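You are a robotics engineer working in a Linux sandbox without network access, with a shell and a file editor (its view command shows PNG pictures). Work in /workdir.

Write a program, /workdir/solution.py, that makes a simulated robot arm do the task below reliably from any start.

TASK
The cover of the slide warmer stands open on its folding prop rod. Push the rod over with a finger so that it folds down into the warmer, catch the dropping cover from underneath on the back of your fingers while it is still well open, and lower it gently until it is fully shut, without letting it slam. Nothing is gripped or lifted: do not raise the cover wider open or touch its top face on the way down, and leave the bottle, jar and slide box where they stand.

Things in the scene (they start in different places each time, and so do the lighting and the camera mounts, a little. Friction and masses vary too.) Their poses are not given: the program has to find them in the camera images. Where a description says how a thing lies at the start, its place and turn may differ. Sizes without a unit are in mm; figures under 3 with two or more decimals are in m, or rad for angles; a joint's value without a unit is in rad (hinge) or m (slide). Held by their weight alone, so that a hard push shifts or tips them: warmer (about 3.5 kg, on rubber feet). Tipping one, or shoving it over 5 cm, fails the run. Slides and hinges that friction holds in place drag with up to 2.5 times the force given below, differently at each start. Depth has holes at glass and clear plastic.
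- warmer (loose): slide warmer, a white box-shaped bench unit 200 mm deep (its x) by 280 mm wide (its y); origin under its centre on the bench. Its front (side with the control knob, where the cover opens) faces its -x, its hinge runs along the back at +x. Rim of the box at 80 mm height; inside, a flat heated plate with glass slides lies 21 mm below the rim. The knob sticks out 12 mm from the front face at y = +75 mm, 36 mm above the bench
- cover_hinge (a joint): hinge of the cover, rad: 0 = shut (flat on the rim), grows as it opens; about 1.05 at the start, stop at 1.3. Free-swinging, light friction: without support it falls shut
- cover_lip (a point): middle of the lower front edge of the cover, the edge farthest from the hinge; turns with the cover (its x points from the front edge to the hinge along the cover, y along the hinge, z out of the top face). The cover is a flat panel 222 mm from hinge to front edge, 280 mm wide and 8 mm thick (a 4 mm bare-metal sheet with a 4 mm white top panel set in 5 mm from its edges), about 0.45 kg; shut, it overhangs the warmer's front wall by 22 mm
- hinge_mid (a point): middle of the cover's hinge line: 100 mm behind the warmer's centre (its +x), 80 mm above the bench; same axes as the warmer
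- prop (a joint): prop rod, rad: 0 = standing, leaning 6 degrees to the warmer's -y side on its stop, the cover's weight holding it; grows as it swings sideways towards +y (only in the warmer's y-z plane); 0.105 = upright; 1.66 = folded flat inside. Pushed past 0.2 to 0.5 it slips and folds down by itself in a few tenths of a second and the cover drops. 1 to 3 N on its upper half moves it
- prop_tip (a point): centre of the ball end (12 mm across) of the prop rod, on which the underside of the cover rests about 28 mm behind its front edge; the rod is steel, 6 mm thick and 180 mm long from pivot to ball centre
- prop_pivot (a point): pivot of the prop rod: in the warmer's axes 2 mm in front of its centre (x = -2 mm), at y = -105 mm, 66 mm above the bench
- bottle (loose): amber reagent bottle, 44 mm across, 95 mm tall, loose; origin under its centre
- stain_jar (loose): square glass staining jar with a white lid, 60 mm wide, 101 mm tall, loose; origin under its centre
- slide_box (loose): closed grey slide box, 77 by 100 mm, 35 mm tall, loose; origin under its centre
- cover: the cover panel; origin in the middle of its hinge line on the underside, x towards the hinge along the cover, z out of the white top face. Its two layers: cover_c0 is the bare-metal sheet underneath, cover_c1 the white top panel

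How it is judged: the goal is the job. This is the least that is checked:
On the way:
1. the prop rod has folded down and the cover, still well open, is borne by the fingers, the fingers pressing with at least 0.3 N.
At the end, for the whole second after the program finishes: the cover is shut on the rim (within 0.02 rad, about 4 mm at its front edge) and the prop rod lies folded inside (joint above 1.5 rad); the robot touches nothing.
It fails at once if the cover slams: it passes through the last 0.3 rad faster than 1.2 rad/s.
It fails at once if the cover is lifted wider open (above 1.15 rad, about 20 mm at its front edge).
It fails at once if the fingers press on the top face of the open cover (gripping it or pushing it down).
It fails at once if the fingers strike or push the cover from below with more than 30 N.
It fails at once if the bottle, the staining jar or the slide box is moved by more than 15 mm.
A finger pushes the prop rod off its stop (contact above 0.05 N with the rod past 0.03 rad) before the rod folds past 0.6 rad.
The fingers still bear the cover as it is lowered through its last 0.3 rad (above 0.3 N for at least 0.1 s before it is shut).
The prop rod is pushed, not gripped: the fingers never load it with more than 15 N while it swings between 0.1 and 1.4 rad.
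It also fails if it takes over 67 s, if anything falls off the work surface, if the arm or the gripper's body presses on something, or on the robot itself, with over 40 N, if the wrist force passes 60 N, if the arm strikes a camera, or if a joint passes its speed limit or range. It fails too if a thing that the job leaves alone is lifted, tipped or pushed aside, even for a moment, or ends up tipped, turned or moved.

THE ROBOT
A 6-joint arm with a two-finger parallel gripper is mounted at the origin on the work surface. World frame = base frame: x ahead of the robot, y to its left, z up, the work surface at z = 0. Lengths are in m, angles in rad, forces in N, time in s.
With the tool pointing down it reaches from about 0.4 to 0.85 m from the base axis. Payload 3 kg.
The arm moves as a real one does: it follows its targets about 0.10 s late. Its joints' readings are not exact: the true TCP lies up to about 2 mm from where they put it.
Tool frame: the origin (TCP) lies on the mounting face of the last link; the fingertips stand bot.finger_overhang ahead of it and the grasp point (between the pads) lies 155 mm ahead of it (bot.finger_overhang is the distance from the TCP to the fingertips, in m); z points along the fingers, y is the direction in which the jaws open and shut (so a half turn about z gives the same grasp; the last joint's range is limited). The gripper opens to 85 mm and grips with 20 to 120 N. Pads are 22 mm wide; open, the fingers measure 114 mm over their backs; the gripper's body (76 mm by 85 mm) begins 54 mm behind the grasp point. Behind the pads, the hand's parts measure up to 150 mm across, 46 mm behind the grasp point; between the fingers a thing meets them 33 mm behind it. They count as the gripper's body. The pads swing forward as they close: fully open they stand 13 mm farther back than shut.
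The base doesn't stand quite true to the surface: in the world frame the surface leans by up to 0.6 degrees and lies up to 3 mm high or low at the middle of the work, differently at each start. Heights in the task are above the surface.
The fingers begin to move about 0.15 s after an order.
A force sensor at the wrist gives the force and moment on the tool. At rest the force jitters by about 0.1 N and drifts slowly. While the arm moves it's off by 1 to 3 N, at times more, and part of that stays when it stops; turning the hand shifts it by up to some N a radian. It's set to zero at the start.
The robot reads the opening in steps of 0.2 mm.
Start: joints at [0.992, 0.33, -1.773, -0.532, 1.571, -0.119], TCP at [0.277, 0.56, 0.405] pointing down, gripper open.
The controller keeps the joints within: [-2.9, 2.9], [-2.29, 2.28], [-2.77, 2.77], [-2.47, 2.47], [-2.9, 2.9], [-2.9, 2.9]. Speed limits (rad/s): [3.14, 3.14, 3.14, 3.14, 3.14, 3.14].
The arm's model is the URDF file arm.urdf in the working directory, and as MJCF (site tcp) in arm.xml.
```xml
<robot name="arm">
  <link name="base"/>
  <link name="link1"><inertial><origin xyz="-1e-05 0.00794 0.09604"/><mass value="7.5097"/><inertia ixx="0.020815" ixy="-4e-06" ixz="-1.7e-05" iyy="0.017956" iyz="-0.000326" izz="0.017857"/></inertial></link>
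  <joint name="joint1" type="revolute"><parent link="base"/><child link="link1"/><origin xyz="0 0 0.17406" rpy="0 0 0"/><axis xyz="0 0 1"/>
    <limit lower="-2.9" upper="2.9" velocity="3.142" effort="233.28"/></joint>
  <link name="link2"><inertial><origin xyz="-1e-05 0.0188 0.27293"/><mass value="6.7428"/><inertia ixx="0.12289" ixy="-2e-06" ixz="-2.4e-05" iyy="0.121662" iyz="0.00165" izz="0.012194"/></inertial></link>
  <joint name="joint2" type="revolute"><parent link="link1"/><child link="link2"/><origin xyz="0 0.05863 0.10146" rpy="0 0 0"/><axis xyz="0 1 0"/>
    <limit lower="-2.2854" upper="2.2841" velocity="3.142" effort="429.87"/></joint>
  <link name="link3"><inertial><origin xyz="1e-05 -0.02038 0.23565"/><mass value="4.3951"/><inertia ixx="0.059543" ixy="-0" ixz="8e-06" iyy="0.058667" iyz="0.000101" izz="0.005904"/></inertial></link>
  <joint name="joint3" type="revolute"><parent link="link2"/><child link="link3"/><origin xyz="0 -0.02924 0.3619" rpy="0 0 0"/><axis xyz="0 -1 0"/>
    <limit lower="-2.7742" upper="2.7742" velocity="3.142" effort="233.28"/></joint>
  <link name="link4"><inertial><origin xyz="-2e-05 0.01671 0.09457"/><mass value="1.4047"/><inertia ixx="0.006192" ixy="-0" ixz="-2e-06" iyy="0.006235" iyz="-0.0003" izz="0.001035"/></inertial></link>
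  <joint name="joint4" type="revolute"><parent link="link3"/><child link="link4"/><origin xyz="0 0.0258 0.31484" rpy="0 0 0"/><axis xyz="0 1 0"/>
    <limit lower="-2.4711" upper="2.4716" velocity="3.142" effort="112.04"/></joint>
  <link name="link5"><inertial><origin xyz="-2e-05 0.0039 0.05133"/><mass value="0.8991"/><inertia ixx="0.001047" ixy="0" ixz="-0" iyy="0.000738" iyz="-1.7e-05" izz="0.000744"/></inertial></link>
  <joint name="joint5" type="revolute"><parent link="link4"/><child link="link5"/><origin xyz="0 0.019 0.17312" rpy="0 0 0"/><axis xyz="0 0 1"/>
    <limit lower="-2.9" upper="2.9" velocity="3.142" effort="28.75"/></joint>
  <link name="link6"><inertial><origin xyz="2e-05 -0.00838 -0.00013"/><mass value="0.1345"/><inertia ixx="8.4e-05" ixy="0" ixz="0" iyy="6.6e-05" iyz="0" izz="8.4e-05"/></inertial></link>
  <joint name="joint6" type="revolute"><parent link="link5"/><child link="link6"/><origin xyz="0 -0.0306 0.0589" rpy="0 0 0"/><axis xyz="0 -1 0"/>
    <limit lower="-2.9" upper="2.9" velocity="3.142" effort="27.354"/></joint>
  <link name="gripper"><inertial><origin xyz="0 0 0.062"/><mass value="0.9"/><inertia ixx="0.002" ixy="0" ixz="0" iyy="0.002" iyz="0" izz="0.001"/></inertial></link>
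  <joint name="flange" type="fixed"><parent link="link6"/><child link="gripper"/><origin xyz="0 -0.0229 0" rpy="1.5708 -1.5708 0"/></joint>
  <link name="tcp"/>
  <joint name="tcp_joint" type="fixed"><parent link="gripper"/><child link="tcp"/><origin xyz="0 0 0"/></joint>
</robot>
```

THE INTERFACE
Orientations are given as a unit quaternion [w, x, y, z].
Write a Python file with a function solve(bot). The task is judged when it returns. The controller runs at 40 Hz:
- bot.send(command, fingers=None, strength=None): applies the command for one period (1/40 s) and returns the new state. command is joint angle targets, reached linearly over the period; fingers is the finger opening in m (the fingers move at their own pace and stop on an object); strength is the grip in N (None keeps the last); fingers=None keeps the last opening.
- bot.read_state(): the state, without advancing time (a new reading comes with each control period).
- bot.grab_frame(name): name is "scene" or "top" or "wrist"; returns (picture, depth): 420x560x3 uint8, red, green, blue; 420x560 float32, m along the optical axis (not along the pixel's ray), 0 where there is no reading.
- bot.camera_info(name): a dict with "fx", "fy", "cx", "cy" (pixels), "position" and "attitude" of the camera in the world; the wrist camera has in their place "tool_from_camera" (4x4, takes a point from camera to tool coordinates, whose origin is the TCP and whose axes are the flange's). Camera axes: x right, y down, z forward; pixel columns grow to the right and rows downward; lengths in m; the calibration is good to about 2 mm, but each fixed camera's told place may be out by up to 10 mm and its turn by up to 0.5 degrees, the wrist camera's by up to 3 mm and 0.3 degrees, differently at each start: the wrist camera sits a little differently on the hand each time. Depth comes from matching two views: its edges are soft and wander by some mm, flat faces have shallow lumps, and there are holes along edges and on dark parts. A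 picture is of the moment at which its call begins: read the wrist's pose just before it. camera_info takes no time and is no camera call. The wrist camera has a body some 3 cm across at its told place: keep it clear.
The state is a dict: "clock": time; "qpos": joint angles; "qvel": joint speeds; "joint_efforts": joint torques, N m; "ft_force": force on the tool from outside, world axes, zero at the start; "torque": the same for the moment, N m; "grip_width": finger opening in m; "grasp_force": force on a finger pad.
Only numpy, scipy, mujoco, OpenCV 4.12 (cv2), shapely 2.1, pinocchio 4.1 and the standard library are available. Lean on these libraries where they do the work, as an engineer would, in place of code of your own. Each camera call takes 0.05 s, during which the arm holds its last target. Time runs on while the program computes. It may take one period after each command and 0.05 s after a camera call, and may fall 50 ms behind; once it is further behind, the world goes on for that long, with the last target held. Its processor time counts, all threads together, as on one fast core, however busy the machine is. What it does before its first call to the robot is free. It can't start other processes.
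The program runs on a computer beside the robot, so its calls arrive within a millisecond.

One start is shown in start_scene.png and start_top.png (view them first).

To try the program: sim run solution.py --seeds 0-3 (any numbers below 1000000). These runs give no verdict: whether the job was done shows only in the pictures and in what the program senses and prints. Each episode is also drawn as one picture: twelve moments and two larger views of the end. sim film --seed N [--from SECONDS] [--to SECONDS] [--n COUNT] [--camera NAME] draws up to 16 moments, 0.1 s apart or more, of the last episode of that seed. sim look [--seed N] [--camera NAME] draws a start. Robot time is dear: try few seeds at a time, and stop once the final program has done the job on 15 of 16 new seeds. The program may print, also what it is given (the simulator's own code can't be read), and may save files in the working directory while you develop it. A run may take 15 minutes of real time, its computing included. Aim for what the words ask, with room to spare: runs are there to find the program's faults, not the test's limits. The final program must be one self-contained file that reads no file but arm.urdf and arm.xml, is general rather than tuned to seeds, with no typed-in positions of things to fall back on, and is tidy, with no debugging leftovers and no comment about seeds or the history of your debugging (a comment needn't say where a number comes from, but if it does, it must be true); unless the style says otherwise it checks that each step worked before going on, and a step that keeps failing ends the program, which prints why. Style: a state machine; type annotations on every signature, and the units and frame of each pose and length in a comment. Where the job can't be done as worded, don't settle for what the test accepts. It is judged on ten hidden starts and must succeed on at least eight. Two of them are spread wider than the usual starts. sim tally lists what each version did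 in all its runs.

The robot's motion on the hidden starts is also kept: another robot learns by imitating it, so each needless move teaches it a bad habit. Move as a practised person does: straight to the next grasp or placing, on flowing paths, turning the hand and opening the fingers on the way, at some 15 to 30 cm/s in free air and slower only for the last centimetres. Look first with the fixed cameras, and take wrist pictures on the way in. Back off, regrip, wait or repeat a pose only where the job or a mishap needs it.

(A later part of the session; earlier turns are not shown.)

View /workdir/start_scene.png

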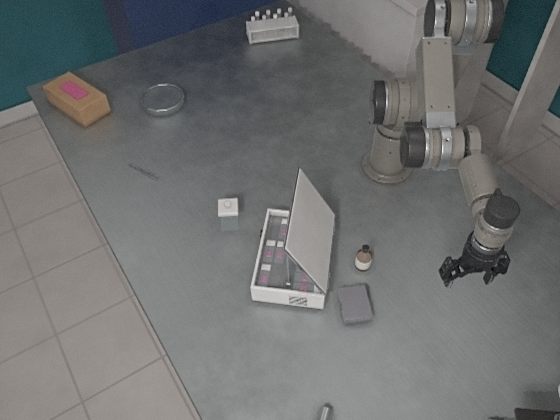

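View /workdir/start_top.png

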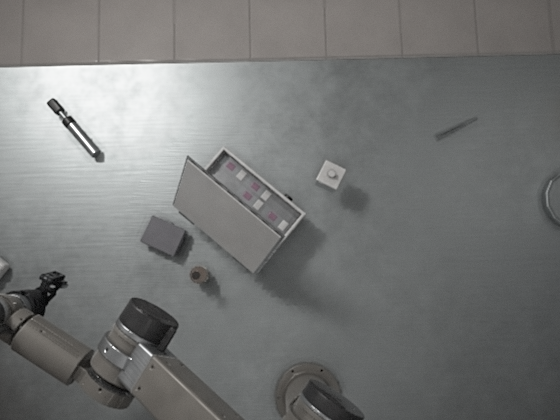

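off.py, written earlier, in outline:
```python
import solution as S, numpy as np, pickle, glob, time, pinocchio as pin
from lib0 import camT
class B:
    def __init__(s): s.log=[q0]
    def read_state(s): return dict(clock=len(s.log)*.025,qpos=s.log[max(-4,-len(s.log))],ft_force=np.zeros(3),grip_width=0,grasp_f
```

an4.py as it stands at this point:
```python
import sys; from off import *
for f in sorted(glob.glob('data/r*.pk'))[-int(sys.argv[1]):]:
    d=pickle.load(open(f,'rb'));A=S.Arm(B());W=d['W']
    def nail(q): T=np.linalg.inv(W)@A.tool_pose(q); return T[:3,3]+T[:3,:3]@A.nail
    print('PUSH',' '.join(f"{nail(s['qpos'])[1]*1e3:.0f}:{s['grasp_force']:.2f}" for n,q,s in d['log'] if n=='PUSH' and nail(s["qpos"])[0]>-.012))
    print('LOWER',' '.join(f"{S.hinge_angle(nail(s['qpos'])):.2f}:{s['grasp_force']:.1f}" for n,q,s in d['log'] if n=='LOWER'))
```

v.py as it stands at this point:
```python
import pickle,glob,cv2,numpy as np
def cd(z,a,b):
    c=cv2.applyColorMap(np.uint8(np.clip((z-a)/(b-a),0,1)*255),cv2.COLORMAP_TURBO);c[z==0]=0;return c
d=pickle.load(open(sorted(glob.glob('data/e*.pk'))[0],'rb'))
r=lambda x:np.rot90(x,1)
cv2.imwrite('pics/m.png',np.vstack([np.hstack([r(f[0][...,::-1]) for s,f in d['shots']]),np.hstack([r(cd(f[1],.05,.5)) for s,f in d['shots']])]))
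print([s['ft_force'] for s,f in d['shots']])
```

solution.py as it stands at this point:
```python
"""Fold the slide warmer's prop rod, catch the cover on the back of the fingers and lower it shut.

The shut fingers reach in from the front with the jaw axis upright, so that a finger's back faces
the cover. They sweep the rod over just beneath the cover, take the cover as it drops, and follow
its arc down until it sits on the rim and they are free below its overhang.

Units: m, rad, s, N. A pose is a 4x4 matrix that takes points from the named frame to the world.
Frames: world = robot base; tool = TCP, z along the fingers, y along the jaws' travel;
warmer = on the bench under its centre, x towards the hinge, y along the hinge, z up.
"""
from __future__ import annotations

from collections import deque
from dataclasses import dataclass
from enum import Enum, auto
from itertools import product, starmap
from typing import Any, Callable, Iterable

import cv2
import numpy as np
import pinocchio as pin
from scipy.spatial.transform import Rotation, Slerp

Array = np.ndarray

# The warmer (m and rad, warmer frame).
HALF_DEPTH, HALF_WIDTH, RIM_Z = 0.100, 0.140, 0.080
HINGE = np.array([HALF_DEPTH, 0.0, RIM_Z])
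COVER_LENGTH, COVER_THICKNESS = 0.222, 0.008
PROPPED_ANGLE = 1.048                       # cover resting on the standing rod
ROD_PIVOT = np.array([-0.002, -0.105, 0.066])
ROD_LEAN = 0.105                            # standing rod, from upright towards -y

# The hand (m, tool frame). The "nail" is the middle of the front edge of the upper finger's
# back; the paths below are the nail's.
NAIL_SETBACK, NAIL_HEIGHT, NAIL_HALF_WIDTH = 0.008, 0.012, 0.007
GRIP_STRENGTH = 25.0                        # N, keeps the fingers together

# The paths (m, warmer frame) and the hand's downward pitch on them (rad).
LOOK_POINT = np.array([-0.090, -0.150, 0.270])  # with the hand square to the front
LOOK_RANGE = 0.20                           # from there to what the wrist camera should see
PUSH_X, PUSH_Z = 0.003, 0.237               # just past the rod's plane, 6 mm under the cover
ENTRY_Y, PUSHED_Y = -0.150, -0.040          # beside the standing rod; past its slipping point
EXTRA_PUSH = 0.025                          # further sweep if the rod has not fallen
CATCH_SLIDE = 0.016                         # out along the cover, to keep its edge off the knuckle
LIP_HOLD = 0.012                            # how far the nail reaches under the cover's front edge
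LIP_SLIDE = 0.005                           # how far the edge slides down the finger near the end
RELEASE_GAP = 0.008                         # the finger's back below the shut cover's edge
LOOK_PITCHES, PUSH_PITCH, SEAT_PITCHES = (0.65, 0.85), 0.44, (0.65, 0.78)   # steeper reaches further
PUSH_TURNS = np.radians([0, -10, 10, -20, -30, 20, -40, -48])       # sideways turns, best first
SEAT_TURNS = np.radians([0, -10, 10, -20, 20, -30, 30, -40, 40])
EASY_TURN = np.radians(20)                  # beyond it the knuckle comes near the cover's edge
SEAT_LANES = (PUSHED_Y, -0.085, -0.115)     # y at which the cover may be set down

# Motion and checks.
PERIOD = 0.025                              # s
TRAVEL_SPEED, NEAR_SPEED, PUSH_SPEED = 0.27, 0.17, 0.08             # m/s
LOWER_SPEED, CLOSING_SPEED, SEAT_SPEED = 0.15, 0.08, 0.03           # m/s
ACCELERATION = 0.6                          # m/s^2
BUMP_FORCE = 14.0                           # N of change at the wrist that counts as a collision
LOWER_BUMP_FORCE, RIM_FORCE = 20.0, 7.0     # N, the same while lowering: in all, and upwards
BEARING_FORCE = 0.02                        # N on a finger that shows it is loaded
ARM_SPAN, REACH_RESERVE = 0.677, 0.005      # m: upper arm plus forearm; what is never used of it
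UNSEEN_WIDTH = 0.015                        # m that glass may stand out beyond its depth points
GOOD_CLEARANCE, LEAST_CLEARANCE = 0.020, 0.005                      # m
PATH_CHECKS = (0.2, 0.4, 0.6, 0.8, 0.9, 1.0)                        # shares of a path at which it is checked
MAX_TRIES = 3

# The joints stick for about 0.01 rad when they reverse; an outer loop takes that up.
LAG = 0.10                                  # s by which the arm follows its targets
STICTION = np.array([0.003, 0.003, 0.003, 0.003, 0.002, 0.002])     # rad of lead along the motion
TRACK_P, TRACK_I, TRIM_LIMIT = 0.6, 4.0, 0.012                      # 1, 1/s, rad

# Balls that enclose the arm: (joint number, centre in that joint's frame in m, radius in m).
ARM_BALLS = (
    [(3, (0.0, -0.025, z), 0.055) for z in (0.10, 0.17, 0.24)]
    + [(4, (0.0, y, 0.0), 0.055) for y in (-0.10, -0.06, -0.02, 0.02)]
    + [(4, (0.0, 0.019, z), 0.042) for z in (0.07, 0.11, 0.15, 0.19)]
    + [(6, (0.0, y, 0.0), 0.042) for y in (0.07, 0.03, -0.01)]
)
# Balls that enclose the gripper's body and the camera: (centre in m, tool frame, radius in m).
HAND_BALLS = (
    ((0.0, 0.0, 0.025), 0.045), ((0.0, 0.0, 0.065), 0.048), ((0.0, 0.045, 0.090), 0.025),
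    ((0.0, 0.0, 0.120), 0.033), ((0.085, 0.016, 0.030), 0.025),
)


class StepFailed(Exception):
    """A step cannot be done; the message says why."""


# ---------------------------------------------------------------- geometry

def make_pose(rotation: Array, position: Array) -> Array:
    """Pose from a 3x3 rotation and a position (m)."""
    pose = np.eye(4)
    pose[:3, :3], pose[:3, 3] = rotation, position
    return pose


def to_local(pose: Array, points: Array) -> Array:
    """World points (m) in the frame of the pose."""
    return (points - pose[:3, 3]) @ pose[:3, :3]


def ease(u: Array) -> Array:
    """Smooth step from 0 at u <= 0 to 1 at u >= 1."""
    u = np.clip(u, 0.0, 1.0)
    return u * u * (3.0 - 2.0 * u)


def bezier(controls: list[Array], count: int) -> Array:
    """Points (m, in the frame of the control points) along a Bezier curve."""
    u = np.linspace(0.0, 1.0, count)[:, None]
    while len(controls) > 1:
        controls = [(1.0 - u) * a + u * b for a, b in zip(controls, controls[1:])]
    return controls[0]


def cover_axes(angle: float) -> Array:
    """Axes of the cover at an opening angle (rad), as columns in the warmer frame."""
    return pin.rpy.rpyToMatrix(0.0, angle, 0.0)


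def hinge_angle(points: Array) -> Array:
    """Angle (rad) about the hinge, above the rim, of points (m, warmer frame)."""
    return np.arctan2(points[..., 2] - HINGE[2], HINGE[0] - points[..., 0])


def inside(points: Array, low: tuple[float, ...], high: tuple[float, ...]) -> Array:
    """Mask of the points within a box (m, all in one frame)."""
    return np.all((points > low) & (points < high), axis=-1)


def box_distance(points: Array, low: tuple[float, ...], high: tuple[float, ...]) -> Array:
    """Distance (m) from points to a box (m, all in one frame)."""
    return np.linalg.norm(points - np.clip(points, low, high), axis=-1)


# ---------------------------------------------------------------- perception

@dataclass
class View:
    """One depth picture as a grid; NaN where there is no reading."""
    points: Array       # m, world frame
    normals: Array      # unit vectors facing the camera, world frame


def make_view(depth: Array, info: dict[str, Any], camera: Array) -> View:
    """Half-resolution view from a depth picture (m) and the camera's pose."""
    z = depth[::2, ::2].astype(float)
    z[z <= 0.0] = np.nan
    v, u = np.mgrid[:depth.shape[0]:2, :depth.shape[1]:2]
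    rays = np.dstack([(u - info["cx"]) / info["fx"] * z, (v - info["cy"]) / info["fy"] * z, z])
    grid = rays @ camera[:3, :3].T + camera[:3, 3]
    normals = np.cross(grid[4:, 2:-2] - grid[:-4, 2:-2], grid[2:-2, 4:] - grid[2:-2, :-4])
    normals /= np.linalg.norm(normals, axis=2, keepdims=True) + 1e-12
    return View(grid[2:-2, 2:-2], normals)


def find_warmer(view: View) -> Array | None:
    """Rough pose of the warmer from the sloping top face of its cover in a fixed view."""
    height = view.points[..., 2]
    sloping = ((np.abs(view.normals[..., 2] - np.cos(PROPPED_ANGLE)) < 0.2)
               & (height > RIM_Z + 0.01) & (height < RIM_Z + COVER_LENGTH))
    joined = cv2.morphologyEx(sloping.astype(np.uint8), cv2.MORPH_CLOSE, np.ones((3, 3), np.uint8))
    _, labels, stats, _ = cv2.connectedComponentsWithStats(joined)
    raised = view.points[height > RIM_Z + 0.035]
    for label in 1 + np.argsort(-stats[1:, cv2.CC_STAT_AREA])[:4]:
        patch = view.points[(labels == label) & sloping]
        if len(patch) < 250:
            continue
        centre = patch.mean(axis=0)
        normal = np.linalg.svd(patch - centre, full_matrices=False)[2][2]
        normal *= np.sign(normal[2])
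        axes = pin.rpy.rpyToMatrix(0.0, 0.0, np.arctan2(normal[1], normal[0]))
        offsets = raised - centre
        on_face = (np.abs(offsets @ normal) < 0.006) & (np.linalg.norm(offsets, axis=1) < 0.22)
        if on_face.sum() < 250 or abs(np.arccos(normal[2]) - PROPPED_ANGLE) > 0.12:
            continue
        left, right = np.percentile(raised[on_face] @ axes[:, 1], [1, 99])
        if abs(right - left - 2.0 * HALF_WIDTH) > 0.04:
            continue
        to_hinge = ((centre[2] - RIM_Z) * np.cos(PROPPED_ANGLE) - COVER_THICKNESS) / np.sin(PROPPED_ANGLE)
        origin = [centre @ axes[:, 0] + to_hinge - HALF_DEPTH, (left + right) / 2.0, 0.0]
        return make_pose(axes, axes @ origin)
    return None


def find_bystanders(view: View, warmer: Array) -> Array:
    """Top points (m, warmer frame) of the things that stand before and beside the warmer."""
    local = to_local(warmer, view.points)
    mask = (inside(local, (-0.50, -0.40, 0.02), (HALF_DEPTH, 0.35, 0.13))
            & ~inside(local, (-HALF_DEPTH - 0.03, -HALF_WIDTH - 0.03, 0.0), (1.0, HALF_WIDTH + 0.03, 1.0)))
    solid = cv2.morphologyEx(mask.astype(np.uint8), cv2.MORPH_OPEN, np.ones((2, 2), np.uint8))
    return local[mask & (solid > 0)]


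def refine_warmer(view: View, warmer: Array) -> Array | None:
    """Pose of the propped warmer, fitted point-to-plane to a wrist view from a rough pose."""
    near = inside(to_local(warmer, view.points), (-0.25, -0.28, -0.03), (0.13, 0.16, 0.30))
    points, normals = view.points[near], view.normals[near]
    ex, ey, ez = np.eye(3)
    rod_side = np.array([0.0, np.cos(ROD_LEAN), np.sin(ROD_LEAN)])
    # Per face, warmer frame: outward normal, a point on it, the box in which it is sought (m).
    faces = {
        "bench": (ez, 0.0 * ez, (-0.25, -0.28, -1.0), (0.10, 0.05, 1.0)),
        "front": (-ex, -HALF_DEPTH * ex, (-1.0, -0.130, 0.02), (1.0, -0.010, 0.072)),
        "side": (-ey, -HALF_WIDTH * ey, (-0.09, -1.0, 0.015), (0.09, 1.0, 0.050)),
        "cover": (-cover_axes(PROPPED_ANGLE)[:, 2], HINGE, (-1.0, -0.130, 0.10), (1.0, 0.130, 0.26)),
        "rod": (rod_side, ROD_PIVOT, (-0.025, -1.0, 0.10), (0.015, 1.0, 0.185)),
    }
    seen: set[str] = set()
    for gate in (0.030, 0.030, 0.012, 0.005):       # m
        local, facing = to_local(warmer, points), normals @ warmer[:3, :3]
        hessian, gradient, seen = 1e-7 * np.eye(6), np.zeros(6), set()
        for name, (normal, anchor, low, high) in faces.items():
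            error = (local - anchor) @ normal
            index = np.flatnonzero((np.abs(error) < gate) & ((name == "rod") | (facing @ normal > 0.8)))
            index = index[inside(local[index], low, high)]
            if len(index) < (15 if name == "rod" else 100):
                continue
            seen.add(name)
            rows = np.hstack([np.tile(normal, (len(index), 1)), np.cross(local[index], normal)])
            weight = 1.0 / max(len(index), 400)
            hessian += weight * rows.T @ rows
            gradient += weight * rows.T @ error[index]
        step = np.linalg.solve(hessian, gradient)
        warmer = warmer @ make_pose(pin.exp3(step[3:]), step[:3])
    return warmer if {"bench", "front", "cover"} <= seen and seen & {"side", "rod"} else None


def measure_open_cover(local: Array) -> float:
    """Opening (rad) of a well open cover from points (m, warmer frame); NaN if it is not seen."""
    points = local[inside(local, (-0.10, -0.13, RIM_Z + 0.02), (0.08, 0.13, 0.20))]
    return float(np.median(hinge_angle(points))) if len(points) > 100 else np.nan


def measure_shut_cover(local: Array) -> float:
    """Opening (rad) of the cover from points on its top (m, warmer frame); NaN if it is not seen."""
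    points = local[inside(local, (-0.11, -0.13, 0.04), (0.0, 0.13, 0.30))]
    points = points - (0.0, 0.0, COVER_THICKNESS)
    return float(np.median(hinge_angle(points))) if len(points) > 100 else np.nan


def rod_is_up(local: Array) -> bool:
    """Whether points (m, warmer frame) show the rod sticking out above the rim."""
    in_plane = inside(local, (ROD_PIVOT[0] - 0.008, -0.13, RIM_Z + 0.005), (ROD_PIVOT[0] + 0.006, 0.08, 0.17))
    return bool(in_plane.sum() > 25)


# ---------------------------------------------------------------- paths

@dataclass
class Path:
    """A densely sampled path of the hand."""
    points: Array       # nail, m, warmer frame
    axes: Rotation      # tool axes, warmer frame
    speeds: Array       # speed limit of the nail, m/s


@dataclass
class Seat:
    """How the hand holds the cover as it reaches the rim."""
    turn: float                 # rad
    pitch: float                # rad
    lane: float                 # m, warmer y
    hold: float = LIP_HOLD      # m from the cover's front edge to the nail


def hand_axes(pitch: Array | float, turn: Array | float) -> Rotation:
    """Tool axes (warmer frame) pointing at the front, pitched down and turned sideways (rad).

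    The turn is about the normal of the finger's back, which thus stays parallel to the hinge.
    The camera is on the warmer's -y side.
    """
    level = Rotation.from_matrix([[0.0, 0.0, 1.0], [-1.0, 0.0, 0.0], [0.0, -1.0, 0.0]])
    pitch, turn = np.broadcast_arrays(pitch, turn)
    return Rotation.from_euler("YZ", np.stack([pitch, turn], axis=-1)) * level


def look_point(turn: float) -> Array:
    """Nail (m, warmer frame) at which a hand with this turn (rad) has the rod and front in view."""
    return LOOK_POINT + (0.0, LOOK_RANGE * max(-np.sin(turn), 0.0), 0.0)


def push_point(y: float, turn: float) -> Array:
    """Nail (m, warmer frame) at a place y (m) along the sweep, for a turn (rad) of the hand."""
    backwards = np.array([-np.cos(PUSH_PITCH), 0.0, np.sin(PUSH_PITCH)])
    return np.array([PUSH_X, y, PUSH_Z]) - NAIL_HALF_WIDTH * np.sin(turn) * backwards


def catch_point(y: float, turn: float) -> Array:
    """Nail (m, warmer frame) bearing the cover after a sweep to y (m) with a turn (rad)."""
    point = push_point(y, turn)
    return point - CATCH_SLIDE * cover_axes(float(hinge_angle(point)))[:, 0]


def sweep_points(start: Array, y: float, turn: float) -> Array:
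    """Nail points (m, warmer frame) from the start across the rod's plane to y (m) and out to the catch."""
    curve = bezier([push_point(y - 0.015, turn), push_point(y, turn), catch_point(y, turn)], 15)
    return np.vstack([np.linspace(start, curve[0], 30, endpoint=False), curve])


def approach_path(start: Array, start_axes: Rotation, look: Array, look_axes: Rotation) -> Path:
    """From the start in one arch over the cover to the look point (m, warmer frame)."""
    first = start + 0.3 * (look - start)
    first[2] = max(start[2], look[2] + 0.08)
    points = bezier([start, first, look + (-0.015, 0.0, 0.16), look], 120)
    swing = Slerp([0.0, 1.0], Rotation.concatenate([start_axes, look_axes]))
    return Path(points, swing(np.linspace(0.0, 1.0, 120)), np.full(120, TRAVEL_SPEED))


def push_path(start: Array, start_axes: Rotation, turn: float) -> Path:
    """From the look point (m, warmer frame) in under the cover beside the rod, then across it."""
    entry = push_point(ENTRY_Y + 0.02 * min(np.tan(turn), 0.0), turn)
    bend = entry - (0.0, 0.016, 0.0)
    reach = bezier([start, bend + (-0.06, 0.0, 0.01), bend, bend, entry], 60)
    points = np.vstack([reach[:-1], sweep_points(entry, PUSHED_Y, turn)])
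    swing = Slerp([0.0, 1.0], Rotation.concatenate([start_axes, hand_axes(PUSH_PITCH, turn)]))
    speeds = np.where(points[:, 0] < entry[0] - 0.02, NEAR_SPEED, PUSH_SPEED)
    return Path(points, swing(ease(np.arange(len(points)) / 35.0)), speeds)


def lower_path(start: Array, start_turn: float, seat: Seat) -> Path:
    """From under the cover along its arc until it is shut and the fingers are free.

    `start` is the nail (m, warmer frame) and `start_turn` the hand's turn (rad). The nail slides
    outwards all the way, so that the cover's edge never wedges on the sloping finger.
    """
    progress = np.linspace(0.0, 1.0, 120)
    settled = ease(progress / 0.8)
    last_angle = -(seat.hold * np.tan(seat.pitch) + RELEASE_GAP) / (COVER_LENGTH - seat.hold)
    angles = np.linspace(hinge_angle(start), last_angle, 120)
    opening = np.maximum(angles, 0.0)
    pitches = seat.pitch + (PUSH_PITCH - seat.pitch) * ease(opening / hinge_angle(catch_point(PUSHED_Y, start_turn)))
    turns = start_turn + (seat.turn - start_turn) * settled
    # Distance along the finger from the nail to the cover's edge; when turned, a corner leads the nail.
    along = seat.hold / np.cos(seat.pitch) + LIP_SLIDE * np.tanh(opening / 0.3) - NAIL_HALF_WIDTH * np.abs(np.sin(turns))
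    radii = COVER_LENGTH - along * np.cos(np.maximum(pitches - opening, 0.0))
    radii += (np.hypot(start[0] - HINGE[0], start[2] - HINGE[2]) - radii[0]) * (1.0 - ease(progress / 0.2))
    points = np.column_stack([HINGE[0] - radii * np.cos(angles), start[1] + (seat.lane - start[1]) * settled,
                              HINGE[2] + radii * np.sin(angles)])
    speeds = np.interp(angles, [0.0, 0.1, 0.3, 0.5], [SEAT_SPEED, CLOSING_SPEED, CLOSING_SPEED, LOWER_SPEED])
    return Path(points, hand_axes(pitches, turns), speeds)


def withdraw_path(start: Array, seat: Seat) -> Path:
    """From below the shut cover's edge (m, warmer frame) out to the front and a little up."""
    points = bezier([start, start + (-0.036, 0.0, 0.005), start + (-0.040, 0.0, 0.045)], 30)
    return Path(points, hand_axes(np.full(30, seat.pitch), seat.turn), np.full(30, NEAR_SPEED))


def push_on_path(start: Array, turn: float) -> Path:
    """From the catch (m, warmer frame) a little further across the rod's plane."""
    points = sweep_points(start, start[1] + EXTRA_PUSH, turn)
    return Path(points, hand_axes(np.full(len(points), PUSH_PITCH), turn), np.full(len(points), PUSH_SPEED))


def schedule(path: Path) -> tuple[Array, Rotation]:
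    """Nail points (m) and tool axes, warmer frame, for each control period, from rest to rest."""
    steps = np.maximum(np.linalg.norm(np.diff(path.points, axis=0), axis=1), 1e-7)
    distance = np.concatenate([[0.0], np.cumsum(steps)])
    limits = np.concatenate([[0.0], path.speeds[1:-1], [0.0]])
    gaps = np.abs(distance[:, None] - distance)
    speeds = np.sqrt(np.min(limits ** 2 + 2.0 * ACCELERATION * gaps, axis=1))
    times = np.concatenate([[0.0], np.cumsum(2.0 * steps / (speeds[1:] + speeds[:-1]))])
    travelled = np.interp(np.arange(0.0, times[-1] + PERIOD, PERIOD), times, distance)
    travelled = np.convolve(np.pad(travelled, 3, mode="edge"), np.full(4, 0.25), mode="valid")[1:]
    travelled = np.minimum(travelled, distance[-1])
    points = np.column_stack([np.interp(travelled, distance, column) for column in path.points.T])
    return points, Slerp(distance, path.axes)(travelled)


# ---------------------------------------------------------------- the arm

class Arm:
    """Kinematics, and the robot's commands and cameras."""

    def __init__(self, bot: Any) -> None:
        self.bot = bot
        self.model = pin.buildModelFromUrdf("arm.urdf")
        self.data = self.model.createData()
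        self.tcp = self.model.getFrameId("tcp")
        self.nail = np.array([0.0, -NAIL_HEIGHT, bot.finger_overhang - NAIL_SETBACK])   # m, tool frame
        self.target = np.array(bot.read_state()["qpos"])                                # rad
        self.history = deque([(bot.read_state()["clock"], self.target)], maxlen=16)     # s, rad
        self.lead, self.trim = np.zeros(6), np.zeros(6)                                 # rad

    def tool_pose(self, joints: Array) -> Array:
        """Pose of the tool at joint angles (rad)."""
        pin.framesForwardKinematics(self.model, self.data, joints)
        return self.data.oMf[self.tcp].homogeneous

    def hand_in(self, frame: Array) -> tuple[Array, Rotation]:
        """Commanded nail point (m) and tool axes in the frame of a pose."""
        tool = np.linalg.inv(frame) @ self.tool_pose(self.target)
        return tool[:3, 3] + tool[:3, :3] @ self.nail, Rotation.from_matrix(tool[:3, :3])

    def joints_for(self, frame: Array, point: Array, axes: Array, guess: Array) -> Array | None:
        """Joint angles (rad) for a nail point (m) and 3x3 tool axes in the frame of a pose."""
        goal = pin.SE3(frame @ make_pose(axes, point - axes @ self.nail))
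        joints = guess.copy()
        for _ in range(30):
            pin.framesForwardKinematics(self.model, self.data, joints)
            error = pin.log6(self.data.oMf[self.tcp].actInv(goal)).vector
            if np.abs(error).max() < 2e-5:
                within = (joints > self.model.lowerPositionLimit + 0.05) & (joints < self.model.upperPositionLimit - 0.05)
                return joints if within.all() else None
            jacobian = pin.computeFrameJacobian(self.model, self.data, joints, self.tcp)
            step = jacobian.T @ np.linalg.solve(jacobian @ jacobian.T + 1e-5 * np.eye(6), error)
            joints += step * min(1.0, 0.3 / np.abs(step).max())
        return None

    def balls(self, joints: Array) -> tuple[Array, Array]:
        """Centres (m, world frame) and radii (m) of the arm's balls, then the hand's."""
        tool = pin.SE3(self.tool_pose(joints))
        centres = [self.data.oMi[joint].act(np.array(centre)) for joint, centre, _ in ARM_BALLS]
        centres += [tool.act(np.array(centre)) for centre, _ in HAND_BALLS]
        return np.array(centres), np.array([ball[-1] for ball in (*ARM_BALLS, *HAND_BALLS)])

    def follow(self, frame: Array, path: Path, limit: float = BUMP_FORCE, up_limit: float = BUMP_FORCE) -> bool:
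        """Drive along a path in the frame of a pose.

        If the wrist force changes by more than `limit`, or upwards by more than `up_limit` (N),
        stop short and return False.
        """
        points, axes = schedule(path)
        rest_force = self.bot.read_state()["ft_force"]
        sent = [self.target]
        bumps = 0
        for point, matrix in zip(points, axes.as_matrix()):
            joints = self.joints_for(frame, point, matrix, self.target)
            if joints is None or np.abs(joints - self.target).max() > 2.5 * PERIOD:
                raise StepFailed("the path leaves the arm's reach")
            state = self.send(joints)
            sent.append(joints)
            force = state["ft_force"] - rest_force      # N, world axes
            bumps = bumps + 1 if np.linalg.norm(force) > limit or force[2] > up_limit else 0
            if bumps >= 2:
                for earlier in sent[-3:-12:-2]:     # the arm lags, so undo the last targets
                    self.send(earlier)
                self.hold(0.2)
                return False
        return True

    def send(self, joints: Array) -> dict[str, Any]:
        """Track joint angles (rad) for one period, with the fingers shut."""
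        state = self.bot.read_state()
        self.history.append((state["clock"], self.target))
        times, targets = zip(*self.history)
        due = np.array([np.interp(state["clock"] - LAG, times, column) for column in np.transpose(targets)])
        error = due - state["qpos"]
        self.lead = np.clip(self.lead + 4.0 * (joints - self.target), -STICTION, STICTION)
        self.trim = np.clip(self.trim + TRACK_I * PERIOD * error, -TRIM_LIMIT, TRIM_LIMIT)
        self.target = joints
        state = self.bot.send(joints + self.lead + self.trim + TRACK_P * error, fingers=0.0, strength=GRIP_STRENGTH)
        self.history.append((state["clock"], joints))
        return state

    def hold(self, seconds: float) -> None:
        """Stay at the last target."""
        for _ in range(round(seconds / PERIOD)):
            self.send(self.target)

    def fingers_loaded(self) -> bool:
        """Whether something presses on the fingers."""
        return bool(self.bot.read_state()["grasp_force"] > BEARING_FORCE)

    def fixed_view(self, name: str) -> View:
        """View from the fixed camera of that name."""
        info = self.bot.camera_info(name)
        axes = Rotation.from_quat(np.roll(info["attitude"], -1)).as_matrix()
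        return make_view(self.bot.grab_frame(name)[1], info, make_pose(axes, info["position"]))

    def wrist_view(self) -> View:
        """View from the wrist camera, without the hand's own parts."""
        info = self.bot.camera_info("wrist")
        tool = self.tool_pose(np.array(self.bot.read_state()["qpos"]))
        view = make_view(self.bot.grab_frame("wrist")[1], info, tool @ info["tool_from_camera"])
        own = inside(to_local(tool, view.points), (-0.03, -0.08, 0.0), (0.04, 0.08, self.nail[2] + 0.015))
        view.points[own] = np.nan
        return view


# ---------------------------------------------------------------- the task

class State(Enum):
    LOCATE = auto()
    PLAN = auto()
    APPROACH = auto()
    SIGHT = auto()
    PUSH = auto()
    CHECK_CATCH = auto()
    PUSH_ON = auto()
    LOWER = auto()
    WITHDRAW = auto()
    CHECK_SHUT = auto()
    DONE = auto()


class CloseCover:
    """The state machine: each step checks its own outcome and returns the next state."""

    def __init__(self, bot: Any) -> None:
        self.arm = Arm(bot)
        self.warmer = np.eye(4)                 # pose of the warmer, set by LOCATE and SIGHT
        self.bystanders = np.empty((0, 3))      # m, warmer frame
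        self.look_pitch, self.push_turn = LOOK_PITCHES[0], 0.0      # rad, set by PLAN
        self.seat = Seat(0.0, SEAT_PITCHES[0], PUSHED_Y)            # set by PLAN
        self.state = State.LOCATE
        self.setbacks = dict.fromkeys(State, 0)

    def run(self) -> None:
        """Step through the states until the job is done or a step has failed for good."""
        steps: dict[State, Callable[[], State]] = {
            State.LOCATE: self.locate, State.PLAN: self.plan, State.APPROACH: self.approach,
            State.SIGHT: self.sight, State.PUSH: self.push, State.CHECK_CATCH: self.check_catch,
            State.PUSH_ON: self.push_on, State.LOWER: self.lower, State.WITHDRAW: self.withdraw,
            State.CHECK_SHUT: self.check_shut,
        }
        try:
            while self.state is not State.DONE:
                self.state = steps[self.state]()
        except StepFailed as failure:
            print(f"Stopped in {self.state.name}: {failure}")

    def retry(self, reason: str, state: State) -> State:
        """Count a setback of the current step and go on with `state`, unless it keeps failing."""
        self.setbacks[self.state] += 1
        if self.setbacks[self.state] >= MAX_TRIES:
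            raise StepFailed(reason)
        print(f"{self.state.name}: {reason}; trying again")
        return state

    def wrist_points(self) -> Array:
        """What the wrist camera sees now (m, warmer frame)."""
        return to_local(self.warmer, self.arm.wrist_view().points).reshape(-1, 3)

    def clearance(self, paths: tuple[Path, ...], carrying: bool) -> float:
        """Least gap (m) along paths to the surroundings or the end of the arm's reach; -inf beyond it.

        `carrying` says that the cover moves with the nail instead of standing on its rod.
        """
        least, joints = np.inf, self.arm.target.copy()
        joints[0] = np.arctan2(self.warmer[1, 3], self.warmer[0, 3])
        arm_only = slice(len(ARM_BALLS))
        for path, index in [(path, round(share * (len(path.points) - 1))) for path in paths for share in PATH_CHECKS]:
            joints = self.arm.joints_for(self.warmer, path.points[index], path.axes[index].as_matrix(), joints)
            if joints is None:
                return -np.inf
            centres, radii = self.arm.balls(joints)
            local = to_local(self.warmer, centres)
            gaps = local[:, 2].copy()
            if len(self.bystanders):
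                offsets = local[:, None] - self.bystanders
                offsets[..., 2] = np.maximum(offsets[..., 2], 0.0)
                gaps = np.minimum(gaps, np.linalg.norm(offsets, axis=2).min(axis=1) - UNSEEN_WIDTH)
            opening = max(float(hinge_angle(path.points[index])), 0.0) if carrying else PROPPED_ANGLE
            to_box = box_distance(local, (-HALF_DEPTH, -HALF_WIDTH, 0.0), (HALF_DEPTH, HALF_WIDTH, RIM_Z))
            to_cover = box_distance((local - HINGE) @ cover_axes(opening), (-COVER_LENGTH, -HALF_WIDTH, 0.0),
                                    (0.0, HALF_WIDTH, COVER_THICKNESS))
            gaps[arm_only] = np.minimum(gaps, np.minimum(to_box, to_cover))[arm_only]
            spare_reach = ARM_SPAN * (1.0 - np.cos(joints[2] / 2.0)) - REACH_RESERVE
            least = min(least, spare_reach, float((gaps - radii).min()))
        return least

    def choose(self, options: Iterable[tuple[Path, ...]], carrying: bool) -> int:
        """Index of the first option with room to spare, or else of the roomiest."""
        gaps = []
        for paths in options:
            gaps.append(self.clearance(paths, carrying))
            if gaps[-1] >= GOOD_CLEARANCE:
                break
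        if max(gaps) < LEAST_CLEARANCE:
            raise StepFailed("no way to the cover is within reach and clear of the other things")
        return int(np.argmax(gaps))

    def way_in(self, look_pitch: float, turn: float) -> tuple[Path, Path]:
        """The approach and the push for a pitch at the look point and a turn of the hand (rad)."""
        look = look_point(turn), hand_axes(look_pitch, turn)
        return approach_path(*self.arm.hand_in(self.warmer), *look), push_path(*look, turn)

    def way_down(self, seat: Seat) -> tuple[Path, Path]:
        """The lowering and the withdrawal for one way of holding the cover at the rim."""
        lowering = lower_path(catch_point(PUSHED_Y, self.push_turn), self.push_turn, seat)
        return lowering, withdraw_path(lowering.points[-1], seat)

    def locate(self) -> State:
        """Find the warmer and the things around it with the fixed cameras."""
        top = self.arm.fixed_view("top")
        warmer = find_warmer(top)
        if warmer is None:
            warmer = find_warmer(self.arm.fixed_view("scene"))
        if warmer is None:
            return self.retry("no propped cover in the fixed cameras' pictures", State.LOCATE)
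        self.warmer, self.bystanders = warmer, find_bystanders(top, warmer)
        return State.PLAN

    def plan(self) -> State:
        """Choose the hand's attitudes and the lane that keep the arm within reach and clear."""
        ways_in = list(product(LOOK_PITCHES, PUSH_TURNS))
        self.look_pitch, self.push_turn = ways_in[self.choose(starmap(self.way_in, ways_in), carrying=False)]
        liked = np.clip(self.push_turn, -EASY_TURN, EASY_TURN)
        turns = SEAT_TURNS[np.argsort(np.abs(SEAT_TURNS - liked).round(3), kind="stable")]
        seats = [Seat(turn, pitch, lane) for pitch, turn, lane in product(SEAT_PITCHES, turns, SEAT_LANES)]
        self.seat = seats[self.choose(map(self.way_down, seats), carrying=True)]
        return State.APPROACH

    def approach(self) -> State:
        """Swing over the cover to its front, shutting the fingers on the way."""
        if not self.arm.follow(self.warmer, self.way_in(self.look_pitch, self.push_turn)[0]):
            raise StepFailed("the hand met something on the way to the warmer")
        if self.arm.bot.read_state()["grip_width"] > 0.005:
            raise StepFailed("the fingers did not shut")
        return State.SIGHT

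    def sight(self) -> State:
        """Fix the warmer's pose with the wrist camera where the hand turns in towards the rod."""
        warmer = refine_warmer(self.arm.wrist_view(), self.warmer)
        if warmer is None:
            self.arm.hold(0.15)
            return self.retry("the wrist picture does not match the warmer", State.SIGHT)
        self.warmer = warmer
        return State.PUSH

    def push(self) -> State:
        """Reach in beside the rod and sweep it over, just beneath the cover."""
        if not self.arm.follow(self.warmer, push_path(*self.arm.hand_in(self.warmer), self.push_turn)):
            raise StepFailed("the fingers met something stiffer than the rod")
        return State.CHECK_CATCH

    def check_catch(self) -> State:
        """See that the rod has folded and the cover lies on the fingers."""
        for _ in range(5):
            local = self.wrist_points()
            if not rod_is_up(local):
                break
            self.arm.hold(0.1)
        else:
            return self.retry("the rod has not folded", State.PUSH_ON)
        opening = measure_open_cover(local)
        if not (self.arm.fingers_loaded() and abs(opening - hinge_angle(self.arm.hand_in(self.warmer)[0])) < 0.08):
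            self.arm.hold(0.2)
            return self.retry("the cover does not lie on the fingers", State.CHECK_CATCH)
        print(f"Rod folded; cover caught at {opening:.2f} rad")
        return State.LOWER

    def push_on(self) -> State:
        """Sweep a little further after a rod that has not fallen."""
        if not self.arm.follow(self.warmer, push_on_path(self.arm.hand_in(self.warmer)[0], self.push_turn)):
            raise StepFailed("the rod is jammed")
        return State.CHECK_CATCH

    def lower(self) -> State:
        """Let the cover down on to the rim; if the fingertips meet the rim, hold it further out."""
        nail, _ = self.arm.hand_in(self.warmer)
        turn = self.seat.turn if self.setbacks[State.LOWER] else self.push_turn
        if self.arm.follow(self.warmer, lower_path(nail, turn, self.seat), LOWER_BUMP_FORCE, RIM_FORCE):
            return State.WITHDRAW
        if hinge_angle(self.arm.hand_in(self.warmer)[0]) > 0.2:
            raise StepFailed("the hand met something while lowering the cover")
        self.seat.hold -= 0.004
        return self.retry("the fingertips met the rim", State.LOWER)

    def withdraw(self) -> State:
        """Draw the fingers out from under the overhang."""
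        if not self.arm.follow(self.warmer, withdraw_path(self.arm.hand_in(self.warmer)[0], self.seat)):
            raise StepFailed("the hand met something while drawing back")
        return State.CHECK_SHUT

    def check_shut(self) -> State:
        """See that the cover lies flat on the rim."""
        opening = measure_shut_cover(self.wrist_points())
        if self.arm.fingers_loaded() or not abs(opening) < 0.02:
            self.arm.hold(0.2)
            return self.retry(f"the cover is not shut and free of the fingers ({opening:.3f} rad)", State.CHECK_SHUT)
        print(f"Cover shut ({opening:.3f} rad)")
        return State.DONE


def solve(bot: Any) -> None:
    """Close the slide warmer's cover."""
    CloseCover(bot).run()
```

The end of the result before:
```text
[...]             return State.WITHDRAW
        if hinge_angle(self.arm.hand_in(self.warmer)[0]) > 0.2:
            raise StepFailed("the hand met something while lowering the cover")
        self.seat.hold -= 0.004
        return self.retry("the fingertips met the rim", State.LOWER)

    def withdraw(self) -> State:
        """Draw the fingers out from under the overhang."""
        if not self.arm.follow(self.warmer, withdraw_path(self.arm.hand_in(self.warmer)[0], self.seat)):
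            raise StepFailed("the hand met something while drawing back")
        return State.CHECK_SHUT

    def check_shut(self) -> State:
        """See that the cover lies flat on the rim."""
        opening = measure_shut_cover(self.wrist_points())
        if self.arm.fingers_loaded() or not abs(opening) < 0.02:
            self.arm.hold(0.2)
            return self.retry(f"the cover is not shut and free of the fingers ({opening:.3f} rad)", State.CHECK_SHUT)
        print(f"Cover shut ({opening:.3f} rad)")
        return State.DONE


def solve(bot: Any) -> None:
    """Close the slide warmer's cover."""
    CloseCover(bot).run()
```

```bash
cd /workdir; python3 - <<'E'
s=open('solution.py').read()
def R(a,b):
    global s
    assert s.count(a)==1,a
    s=s.replace(a,b)
R("0.003, 0.237               # just past the rod's plane, 6 mm","0.003, 0.233               # just past the rod's plane, 8 mm")
R("CATCH_SLIDE = 0.016","CATCH_SLIDE = 0.018")
R('''        self.lead, self.trim = np''','''        self.last_loaded = self.target      # rad, the joints when the fingers last felt a load
        self.lead, self.trim = np''')
R('''        self.history.append((state["clock"], joints))
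''','''        self.history.append((state["clock"], joints))
        if self.fingers_loaded():
            self.last_loaded = np.array(state["qpos"])
''')
R('''    def hand_in(self, frame: Array) -> tuple[Array, Rotation]:
        """Commanded nail point (m) and tool axes in the frame of a pose."""
        tool = np.linalg.inv(frame) @ self.tool_pose(self.target)''','''    def hand_in(self, frame: Array, joints: Array | None = None) -> tuple[Array, Rotation]:
        """Nail point (m) and tool axes in the frame of a pose, at joint angles (rad) or as commanded."""
        tool = np.linalg.inv(frame) @ self.tool_pose(self.target if joints is None else joints)''')
R('''LOWER_BUMP_FORCE, RIM_FORCE):
            return State.WITHDRAW''','''LOWER_BUMP_FORCE, RIM_FORCE):
            depth = RIM_Z - self.arm.hand_in(self.warmer, self.arm.last_loaded)[0][2]      # m
            outcome = "set down" if depth > 0.0 else "slipped off early"
            print(f"Cover {outcome}: last borne with the nail {1000.0 * depth:.0f} mm below the rim")
            return State.WITHDRAW''')
R("STICTION = np.array([0.003, 0.003, 0.003, 0.003, 0.002, 0.002])     # rad of lead along the motion","STICTION = np.array([0.003, 0.003, 0.003, 0.003, 0.002, 0.002])     # rad of lead along the motion\nLEAD_GAIN = 4.0                             # rad of lead built up per rad of motion")
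R("self.lead + 4.0 *","self.lead + LEAD_GAIN *")
R("""        for _ in range(30):
            pin.framesF""","""        lowest, highest = self.model.lowerPositionLimit + 0.05, self.model.upperPositionLimit - 0.05
        for _ in range(30):
            pin.framesF""")
R("""                within = (joints > self.model.lowerPositionLimit + 0.05) & (joints < self.model.upperPositionLimit - 0.05)
                return joints if within.all() else None""","""                return joints if np.all((joints > lowest) & (joints < highest)) else None""")
R("np.abs(joints - self.target).max() > 2.5 * PERIOD","np.abs(joints - self.target).max() > JOINT_SPEED * PERIOD")
R("ACCELERATION = 0.6 ","JOINT_SPEED = 2.5                           # rad/s, never commanded beyond\nACCELERATION = 0.6 ")
R("# Balls that enclose the arm:","# Balls that stand for the arm:");R("# Balls that enclose the gripper's","# Balls that stand for the gripper's")
open('solution.py','w').write(s)
E
cat > an5.py <<'E'
from off import *
A=S.Arm(B())
for f in sorted(glob.glob('data/r*.pk')):
    d=pickle.load(open(f,'rb'))
    for n,c,st,(rgb,z),i in d['pics']:
        if n=='CHECK_CATCH':
            v=S.make_view(z,i,A.tool_pose(st['qpos'])@i['tool_from_camera']);L=S.to_local(d['W'],v.points);print(S.inside(L,(-.01,-.13,.085),(.004,.08,.17)).sum(),end=' ')
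E
python3 an5.py; echo; sim run solution.py --seeds 200-207
```

```text
1 1 2 3 1 1 1 0 0 0 0 1 
seed 200: ran (11.28 s, 0.21 s of it while the program computed)
  peaks (forces smoothed over 0.04 s; joint_speed as a share of its limit): {'wrist_N': 3.92, 'joint_speed': 0.22}
  printed:
    Rod folded; cover caught at 1.02 rad
    Cover set down: last borne with the nail 10 mm below the rim
    Cover shut (0.007 rad)
seed 201: ran (11.62 s, 0.25 s of it while the program computed)
  peaks (forces smoothed over 0.04 s; joint_speed as a share of its limit): {'wrist_N': 2.49, 'joint_speed': 0.27}
  printed:
    Rod folded; cover caught at 1.01 rad
    Cover set down: last borne with the nail 9 mm below the rim
    Cover shut (-0.000 rad)
seed 202: ran (11.31 s, 0.13 s of it while the program computed)
  peaks (forces smoothed over 0.04 s; joint_speed as a share of its limit): {'wrist_N': 3.7, 'joint_speed': 0.31}
  printed:
    Rod folded; cover caught at 1.02 rad
    Cover set down: last borne with the nail 10 mm below the rim
    Cover shut (0.004 rad)
seed 203: ran (10.87 s, 0.14 s of it while the program computed)
  peaks (forces smoothed over 0.04 s; joint_speed as a share of its limit): {'wrist_N': 3.18, 'joint_speed': 0.27}
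  printed:
    Rod folded; cover caught at 1.02 rad
    Cover set down: last borne with the nail 9 mm below the rim
    Cover shut (0.003 rad)
seed 204: ran (11.07 s)
  peaks (forces smoothed over 0.04 s; joint_speed as a share of its limit): {'wrist_N': 2.69, 'joint_speed': 0.31}
  printed:
    Rod folded; cover caught at 1.02 rad
    Cover set down: last borne with the nail 10 mm below the rim
    Cover shut (0.007 rad)
seed 205: ran (11.37 s, 0.09 s of it while the program computed)
  peaks (forces smoothed over 0.04 s; joint_speed as a share of its limit): {'wrist_N': 3.6, 'joint_speed': 0.2}
  printed:
    Rod folded; cover caught at 1.01 rad
    Cover set down: last borne with the nail 11 mm below the rim
    Cover shut (0.000 rad)
seed 206: ran (11.72 s, 0.12 s of it while the program computed)
  peaks (forces smoothed over 0.04 s; joint_speed as a share of its limit): {'wrist_N': 2.43, 'joint_speed': 0.26}
  printed:
    Rod folded; cover caught at 1.02 rad
    Cover set down: last borne with the nail 9 mm below the rim
    Cover shut (0.008 rad)
seed 207: ran (10.97 s, 0.07 s of it while the program computed)
  peaks (forces smoothed over 0.04 s; joint_speed as a share of its limit): {'wrist_N': 3.56, 'joint_speed': 0.21}
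  printed:
    Rod folded; cover caught at 1.02 rad
    Cover set down: last borne with the nail 13 mm below the rim
    Cover shut (0.001 rad)
seed 200 drawn, picture: /workdir/pics/film_36_200.png
seed 201 drawn, picture: /workdir/pics/film_36_201.png
seed 202 drawn, picture: /workdir/pics/film_36_202.png
seed 203 drawn, picture: /workdir/pics/film_36_203.png
seed 204 drawn, picture: /workdir/pics/film_36_204.png
seed 205 drawn, picture: /workdir/pics/film_36_205.png
seed 206 drawn, picture: /workdir/pics/film_36_206.png
seed 207 drawn, picture: /workdir/pics/film_36_207.png
8 run
```

```bash
cd /workdir; sim run solution.py --seeds 208-215 | tee last.txt | grep -v drawn; python3 -c "
import cv2,glob,numpy as np
im=[]
for s in range(200,216):
    f=cv2.imread(sorted(glob.glob(f'pics/film_*_{s}.png'))[-1]); a=np.hstack([f[0:225,0:300],f[450:675,900:1200]]); cv2.putText(a,str(s),(5,215),0,.7,(0,255,255),2); im.append(a)
cv2.imwrite('pics/m.png',np.vstack([np.hstack(im[i:i+4]) for i in range(0,16,4)]))"; sim tally solution.py
```

View /workdir/pics/m.png

```text
seed 208: ran (10.69 s, 0.22 s of it while the program computed)
  peaks (forces smoothed over 0.04 s; joint_speed as a share of its limit): {'wrist_N': 2.37, 'joint_speed': 0.31}
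  printed:
    Rod folded; cover caught at 1.00 rad
    Cover set down: last borne with the nail 7 mm below the rim
    Cover shut (0.004 rad)
seed 209: ran (11.42 s, 0.25 s of it while the program computed)
  peaks (forces smoothed over 0.04 s; joint_speed as a share of its limit): {'wrist_N': 2.68, 'joint_speed': 0.27}
  printed:
    Rod folded; cover caught at 1.01 rad
    Cover set down: last borne with the nail 10 mm below the rim
    Cover shut (0.001 rad)
seed 210: ran (11.69 s, 0.32 s of it while the program computed)
  peaks (forces smoothed over 0.04 s; joint_speed as a share of its limit): {'wrist_N': 3.38, 'joint_speed': 0.21}
  printed:
    Rod folded; cover caught at 1.01 rad
    Cover set down: last borne with the nail 7 mm below the rim
    Cover shut (0.010 rad)
seed 211: ran (11.68 s, 0.18 s of it while the program computed)
  peaks (forces smoothed over 0.04 s; joint_speed as a share of its limit): {'wrist_N': 2.3, 'joint_speed': 0.26}
  printed:
    Rod folded; cover caught at 1.01 rad
    Cover set down: last borne with the nail 9 mm below the rim
    Cover shut (0.004 rad)
seed 212: ran (11.27 s, 0.07 s of it while the program computed)
  peaks (forces smoothed over 0.04 s; joint_speed as a share of its limit): {'wrist_N': 4.82, 'joint_speed': 0.28}
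  printed:
    Rod folded; cover caught at 1.01 rad
    Cover set down: last borne with the nail 11 mm below the rim
    Cover shut (0.001 rad)
seed 213: ran (11.34 s, 0.07 s of it while the program computed)
  peaks (forces smoothed over 0.04 s; joint_speed as a share of its limit): {'wrist_N': 3.44, 'joint_speed': 0.22}
  printed:
    Rod folded; cover caught at 1.00 rad
    Cover set down: last borne with the nail 9 mm below the rim
    Cover shut (-0.002 rad)
seed 214: ran (11.33 s, 0.28 s of it while the program computed)
  peaks (forces smoothed over 0.04 s; joint_speed as a share of its limit): {'wrist_N': 3.48, 'joint_speed': 0.29}
  printed:
    Rod folded; cover caught at 1.01 rad
    Cover set down: last borne with the nail 7 mm below the rim
    Cover shut (-0.001 rad)
seed 215: ran (11.1 s)
  peaks (forces smoothed over 0.04 s; joint_speed as a share of its limit): {'wrist_N': 3.32, 'joint_speed': 0.21}
  printed:
    Rod folded; cover caught at 1.01 rad
    Cover set down: last borne with the nail 10 mm below the rim
    Cover shut (-0.003 rad)
8 run
versions 1-2: 10 runs
version 3, dbg.py: 1 runs, on seeds 0; peak wrist force 30 N, highest fall 0 mm, largest shift of a thing to be left alone 0 mm
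version 4, dbg.py: 1 runs, on seeds 0; peak wrist force 5 N, highest fall 0 mm, largest shift of a thing to be left alone 0 mm
version 5, dbg.py: 4 runs, on seeds 7,9,31,42; peak wrist force 3 N, highest fall 0 mm, largest shift of a thing to be left alone 0 mm
version 6, dbg.py: 2 runs, on seeds 9,31; peak wrist force 2 N, highest fall 0 mm, largest shift of a thing to be left alone 0 mm
version 7, dbg2.py: 1 runs, on seeds 9; peak wrist force 2 N, highest fall 0 mm, largest shift of a thing to be left alone 0 mm
version 8, dbg3.py: 1 runs, on seeds 5; peak wrist force 14 N, highest fall 0 mm, largest shift of a thing to be left alone 0 mm
version 9, dbg2.py: 1 runs, on seeds 0; peak wrist force 5 N, highest fall 0 mm, largest shift of a thing to be left alone 0 mm
version 10, dbg.py: 1 runs, on seeds 31; peak wrist force 2 N, highest fall 0 mm, largest shift of a thing to be left alone 0 mm
version 11, dbg2.py: 1 runs, on seeds 9; peak wrist force 11 N, highest fall 0 mm, largest shift of a thing to be left alone 0 mm
version 12, dbg3.py: 1 runs, on seeds 5; peak wrist force 29 N, highest fall 0 mm, largest shift of a thing to be left alone 0 mm
version 13, dbg.py: 4 runs, on seeds 100-103; peak wrist force 4 N, highest fall 0 mm, largest shift of a thing to be left alone 0 mm
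version 14, solution.py as it stands: 16 runs, on seeds 200-215; peak wrist force 5 N, highest fall 0 mm, largest shift of a thing to be left alone 0 mm
```

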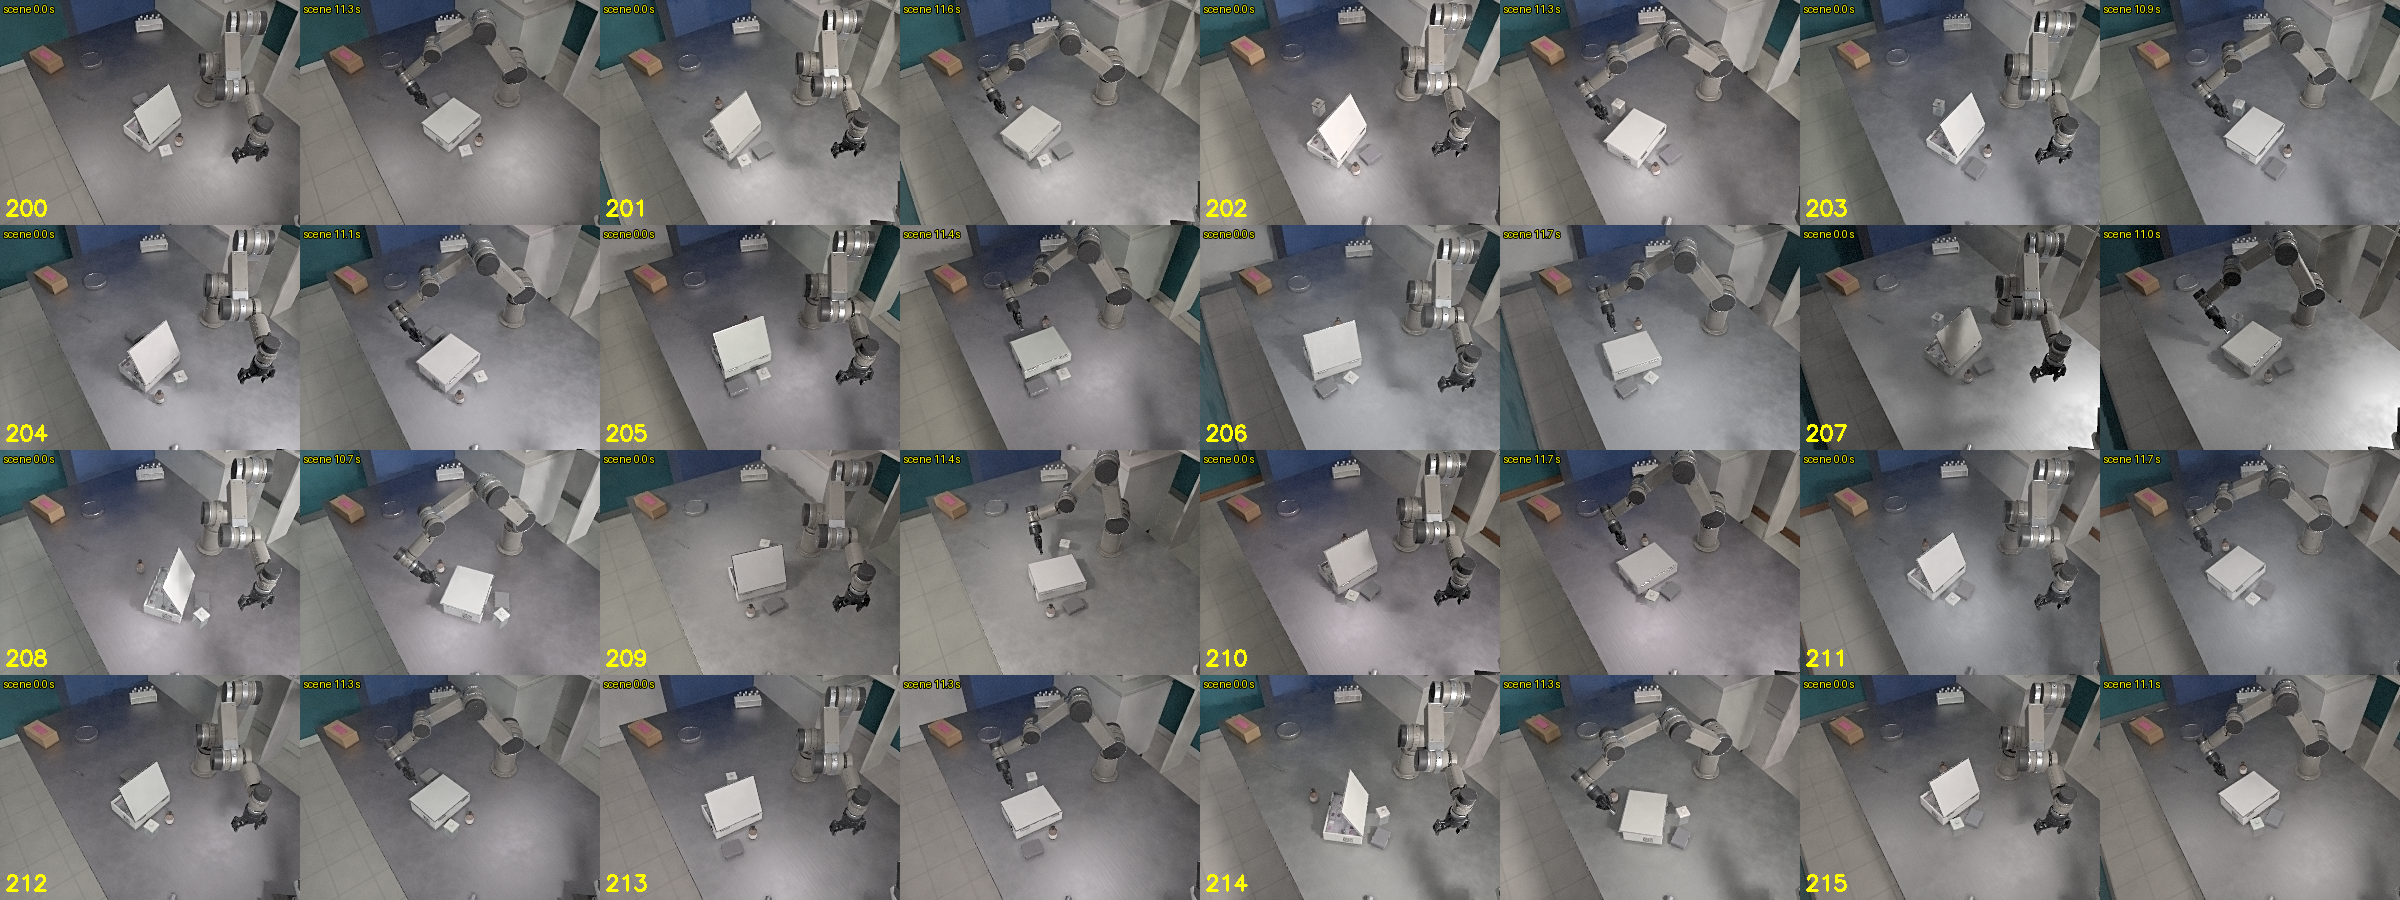

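```bash
cd /workdir; mkdir -p dev; mv an*.py off*.py dbg*.py t.py t2.py v.py e1.py cap.py lib0.py sd.py looks.txt last.txt data dev/; rm -rf __pycache__; ls; grep -niE "seed|debug|open\(" solution.py; sim tally solution.py | tail -1
```

```text
arm.urdf
arm.xml
dev
pics
solution.py
start_scene.png
start_top.png
version 14, solution.py as it stands: 16 runs, on seeds 200-215; peak wrist force 5 N, highest fall 0 mm, largest shift of a thing to be left alone 0 mm
```

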